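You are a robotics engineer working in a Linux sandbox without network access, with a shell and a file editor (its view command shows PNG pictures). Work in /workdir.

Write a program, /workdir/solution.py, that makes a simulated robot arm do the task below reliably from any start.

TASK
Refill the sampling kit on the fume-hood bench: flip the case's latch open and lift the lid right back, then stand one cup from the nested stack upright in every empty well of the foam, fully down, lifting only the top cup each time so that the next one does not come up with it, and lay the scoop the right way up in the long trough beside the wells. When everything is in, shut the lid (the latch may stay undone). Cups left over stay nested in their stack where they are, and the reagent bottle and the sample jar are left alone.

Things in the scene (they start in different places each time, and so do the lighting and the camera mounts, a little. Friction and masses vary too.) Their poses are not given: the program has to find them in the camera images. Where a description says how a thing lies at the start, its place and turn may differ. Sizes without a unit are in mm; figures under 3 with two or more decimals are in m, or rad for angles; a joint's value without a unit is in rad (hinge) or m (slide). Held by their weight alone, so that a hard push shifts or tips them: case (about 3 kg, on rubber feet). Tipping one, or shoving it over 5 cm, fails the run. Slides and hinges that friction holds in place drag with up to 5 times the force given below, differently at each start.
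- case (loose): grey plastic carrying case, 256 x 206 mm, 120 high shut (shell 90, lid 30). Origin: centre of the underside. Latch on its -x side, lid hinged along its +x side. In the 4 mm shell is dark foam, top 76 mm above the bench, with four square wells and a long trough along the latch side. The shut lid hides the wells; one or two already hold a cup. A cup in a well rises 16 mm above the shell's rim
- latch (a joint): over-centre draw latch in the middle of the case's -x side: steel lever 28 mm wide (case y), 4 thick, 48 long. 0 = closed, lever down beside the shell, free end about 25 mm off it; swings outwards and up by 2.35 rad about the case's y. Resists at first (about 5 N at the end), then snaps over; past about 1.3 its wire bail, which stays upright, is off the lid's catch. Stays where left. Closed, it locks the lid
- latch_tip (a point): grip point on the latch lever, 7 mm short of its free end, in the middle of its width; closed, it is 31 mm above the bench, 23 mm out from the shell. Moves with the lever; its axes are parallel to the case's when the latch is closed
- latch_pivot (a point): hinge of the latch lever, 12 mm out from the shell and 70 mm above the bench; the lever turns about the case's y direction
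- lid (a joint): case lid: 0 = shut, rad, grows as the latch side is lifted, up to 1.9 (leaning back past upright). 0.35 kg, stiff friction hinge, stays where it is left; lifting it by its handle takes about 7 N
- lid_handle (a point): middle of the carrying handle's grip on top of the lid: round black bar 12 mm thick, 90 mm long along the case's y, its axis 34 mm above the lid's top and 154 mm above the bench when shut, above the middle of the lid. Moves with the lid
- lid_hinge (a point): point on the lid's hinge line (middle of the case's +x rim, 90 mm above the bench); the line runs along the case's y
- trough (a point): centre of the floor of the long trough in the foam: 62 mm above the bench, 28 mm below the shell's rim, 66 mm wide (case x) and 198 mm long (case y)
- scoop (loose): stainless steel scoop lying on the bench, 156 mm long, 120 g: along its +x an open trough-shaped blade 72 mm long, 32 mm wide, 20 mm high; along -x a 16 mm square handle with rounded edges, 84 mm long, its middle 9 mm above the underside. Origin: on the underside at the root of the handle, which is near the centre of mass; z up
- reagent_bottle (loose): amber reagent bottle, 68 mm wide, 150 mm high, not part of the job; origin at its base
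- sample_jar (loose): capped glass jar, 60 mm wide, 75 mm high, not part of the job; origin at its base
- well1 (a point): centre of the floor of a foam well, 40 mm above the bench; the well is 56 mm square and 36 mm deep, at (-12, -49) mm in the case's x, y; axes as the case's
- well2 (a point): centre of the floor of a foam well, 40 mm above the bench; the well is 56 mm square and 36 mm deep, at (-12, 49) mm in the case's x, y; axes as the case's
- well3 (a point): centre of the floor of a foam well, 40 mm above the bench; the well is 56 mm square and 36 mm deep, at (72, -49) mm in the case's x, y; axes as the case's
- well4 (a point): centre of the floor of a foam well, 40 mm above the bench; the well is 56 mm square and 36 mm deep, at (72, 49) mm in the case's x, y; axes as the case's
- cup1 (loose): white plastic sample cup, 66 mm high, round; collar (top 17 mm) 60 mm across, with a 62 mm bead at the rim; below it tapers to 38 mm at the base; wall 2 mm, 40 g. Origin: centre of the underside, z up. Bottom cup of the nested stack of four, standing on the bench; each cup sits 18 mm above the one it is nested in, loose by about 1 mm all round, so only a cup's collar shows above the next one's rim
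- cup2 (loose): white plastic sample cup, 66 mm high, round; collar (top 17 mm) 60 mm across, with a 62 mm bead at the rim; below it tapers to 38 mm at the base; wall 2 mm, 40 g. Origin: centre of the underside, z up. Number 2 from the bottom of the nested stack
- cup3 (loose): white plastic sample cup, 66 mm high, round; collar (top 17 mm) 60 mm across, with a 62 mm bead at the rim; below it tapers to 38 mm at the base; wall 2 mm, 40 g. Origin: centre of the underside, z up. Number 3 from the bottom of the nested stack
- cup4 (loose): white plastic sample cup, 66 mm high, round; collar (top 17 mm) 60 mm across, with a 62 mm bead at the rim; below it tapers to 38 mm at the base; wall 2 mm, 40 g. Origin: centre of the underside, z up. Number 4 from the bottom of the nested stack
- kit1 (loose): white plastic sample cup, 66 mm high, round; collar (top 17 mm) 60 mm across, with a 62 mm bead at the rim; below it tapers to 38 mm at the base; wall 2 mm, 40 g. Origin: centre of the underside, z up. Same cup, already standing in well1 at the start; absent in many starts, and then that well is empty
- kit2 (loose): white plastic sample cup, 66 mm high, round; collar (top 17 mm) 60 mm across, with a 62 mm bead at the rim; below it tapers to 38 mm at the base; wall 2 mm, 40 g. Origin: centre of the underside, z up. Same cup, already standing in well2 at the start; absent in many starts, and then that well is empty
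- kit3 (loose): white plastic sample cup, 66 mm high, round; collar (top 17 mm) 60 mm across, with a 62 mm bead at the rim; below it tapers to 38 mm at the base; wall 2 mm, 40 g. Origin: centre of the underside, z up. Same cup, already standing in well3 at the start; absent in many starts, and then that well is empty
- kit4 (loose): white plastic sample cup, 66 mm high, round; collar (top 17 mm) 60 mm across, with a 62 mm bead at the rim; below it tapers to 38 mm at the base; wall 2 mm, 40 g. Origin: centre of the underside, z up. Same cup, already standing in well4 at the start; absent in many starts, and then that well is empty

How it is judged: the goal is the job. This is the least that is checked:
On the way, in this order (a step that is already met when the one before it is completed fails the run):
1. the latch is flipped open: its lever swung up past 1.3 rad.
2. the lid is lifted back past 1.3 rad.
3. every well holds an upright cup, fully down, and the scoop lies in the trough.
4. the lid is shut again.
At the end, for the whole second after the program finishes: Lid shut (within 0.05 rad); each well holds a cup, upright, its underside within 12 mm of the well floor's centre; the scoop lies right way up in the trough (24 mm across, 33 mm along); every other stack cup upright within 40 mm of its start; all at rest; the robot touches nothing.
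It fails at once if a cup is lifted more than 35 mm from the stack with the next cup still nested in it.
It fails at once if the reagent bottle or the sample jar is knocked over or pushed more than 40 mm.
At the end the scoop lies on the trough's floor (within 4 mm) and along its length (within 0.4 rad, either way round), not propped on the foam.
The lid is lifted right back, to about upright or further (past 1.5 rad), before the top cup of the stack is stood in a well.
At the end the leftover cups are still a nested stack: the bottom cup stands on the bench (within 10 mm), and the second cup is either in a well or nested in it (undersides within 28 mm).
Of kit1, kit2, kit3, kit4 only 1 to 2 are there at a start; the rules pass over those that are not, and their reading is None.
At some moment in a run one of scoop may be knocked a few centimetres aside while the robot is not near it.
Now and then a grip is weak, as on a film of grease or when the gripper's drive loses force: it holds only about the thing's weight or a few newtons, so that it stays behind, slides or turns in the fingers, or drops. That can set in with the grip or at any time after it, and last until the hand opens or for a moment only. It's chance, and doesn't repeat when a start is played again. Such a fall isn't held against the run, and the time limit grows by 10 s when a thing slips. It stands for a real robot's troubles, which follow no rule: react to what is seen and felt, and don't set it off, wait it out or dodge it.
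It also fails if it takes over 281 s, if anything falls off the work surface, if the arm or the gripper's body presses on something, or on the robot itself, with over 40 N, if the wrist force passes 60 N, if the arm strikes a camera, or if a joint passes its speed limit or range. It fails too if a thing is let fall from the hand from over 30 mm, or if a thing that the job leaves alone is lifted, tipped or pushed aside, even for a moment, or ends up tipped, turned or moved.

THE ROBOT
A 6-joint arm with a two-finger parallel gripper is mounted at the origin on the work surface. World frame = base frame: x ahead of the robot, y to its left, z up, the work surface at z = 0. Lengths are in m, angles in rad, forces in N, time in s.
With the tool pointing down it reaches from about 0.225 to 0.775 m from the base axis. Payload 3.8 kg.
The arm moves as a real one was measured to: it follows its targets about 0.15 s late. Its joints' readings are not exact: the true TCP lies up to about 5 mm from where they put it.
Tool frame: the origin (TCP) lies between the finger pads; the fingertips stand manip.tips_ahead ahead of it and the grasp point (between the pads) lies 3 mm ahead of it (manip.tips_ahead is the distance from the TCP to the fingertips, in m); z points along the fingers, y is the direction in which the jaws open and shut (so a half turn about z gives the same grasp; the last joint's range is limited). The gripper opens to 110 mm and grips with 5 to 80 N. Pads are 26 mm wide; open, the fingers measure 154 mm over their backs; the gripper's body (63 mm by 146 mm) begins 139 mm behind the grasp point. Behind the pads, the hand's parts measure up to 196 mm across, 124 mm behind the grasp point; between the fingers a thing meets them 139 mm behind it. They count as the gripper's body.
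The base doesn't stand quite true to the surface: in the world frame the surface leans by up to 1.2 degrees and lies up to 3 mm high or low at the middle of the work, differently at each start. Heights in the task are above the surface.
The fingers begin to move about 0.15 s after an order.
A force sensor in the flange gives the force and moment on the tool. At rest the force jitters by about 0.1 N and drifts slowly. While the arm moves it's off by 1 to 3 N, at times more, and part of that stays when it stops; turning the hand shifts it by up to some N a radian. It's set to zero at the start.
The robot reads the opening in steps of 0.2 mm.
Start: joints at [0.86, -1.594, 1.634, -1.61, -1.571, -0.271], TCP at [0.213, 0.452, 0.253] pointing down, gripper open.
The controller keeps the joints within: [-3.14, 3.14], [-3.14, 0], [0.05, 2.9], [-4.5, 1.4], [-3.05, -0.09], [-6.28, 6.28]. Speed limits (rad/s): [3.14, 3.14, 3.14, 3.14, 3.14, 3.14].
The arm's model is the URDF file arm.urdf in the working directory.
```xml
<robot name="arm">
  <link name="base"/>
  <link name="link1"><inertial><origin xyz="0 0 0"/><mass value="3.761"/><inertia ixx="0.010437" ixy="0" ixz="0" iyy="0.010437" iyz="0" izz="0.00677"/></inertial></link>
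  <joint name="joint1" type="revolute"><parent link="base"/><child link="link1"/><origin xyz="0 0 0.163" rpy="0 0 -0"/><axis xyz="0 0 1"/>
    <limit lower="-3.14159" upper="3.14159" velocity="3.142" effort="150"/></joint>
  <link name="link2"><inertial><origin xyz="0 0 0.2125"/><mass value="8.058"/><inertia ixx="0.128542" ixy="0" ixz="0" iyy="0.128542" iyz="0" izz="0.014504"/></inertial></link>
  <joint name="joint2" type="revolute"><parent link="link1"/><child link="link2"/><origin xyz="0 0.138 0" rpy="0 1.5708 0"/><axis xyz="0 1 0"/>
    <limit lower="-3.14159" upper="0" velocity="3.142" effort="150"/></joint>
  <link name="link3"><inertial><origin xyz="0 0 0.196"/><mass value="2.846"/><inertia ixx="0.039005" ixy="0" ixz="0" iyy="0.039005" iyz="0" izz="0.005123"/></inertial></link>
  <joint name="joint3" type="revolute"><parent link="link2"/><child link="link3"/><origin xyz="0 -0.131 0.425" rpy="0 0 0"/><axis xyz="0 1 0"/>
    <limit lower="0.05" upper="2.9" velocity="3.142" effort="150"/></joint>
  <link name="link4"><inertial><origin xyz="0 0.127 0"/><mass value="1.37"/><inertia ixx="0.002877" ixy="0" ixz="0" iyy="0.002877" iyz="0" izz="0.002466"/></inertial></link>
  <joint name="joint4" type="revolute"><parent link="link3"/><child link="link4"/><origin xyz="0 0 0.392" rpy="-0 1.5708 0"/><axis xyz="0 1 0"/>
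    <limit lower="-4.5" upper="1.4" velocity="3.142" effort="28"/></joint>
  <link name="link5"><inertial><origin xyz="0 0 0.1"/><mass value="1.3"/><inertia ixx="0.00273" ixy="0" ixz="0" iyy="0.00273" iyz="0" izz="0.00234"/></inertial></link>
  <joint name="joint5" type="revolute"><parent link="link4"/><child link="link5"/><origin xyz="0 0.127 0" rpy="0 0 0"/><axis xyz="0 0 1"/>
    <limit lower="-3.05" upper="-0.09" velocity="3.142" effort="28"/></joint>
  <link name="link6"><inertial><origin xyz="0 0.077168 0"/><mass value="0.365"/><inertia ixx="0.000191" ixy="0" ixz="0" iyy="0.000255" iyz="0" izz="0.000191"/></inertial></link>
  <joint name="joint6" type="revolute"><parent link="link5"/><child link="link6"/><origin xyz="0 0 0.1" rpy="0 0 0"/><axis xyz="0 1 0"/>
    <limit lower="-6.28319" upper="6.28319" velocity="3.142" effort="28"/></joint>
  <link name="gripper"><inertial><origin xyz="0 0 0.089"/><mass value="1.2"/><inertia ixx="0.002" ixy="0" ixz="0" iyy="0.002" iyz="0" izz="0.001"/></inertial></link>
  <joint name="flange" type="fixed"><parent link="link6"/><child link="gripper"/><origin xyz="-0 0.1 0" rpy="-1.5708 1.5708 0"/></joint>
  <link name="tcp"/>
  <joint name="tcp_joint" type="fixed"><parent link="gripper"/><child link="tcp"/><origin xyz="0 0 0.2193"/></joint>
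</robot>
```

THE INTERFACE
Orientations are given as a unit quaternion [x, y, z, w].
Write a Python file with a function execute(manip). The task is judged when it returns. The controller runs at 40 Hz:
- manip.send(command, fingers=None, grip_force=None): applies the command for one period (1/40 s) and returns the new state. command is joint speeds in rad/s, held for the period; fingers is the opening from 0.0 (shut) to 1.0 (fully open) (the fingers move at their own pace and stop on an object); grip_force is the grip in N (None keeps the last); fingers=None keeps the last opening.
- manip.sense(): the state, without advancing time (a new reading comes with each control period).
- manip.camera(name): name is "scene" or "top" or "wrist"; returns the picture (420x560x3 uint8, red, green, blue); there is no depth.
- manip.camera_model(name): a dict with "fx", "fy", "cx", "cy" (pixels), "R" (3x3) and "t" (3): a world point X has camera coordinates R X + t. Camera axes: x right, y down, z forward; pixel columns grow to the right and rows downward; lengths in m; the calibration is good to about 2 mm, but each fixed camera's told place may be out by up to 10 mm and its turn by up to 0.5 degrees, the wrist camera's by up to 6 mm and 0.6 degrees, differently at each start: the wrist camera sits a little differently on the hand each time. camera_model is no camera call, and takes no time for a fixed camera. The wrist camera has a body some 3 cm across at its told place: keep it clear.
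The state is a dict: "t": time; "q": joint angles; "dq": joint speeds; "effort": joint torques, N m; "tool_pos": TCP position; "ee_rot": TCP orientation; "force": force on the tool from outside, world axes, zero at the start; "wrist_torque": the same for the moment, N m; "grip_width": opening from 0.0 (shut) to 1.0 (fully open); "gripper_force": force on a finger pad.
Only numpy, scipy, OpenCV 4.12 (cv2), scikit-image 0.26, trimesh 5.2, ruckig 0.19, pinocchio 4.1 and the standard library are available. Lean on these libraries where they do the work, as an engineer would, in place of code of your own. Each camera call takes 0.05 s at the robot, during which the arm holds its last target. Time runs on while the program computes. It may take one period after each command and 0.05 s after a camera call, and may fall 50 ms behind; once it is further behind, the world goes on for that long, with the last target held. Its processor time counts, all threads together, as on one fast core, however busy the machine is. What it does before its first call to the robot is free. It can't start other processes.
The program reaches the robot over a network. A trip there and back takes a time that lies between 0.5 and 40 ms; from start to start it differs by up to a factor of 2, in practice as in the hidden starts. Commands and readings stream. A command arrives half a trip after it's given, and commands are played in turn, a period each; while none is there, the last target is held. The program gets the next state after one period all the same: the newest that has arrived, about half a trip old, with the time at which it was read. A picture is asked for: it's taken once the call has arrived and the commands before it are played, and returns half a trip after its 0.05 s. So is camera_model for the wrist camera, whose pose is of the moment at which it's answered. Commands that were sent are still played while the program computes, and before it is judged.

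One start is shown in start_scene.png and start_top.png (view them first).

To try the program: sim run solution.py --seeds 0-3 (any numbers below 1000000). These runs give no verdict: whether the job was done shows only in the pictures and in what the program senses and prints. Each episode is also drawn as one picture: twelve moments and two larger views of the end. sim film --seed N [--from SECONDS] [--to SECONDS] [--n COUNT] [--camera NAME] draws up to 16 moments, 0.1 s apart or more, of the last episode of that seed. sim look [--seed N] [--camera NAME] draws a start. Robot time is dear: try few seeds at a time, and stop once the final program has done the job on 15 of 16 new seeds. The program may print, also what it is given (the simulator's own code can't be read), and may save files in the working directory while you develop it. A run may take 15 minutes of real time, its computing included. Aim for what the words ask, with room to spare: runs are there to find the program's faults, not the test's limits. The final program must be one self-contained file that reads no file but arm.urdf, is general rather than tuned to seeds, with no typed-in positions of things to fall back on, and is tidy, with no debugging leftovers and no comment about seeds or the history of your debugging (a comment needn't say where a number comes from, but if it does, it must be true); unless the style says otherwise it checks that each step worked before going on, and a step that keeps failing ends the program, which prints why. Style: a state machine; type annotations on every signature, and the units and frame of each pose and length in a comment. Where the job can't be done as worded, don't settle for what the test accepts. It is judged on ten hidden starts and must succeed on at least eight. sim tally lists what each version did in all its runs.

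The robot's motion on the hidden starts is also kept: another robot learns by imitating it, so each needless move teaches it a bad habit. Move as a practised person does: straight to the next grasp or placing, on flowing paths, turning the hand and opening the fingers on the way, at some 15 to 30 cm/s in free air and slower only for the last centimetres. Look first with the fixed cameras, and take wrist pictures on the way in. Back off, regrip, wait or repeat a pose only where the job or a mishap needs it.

View /workdir/start_scene.png

View /workdir/start_top.png

```bash
cd /workdir; ls -la; sim --help; nproc; free -g; python3 --version; cat arm.urdf | head -5
```

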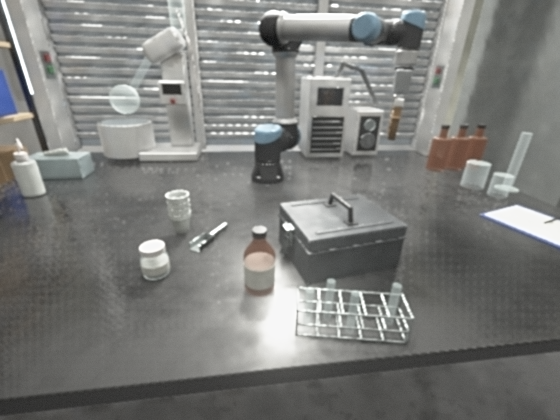

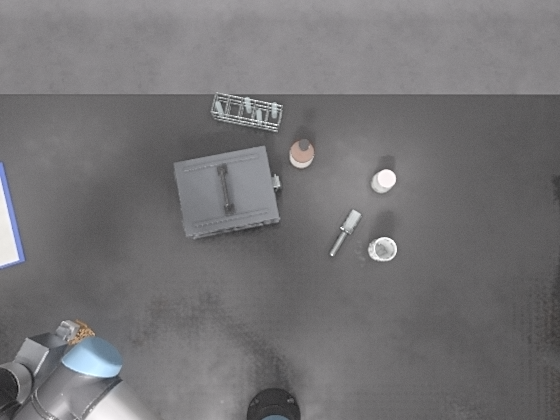

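```text
total 592
drwxr-xr-x  3 agent agent   4096 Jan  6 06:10 .
drwxr-xr-x 23 root  root    4096 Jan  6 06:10 ..
-rw-r--r--  1 agent agent   2853 Jan  1  1970 arm.urdf
drwxr-xr-x  2 agent agent   4096 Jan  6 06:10 pics
-rw-r--r--  1 agent agent 301456 Jan  1  1970 start_scene.png
-rw-r--r--  1 agent agent 285051 Jan  1  1970 start_top.png
usage: sim [-h] {run,look,film,tally} ...

positional arguments:
  {run,look,film,tally}

options:
  -h, --help            show this help message and exit
4
               total        used        free      shared  buff/cache   available
Mem:               7           0           6           0           0           7
Swap:              0           0           0
Python 3.13.15
<robot name="arm">
  <link name="base"/>
  <link name="link1"><inertial><origin xyz="0 0 0"/><mass value="3.761"/><inertia ixx="0.010437" ixy="0" ixz="0" iyy="0.010437" iyz="0" izz="0.00677"/></inertial></link>
  <joint name="joint1" type="revolute"><parent link="base"/><child link="link1"/><origin xyz="0 0 0.163" rpy="0 0 -0"/><axis xyz="0 0 1"/>
    <limit lower="-3.14159" upper="3.14159" velocity="3.142" effort="150"/></joint>
```

```bash
cd /workdir; for c in run look film tally; do sim $c --help; done; ls pics; sim look --seed 1; sim look --seed 1 --camera wrist; ls pics
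```

```text
usage: sim run [-h] [--seeds SEEDS] [--film] program

positional arguments:
  program

options:
  -h, --help     show this help message and exit
  --seeds SEEDS
  --film
usage: sim look [-h] [--seed SEED] [--camera CAMERA]

options:
  -h, --help       show this help message and exit
  --seed SEED
  --camera CAMERA
usage: sim film [-h] [--seed SEED] [--from START] [--to STOP] [--n N]
                [--camera CAMERA]

options:
  -h, --help       show this help message and exit
  --seed SEED
  --from START
  --to STOP
  --n N
  --camera CAMERA
usage: sim tally [-h] [program]

positional arguments:
  program

options:
  -h, --help  show this help message and exit
picture: /workdir/pics/look_1.png
picture: /workdir/pics/look_2.png
look_1.png
look_2.png
```

View /workdir/pics/look_1.png

View /workdir/pics/look_2.png

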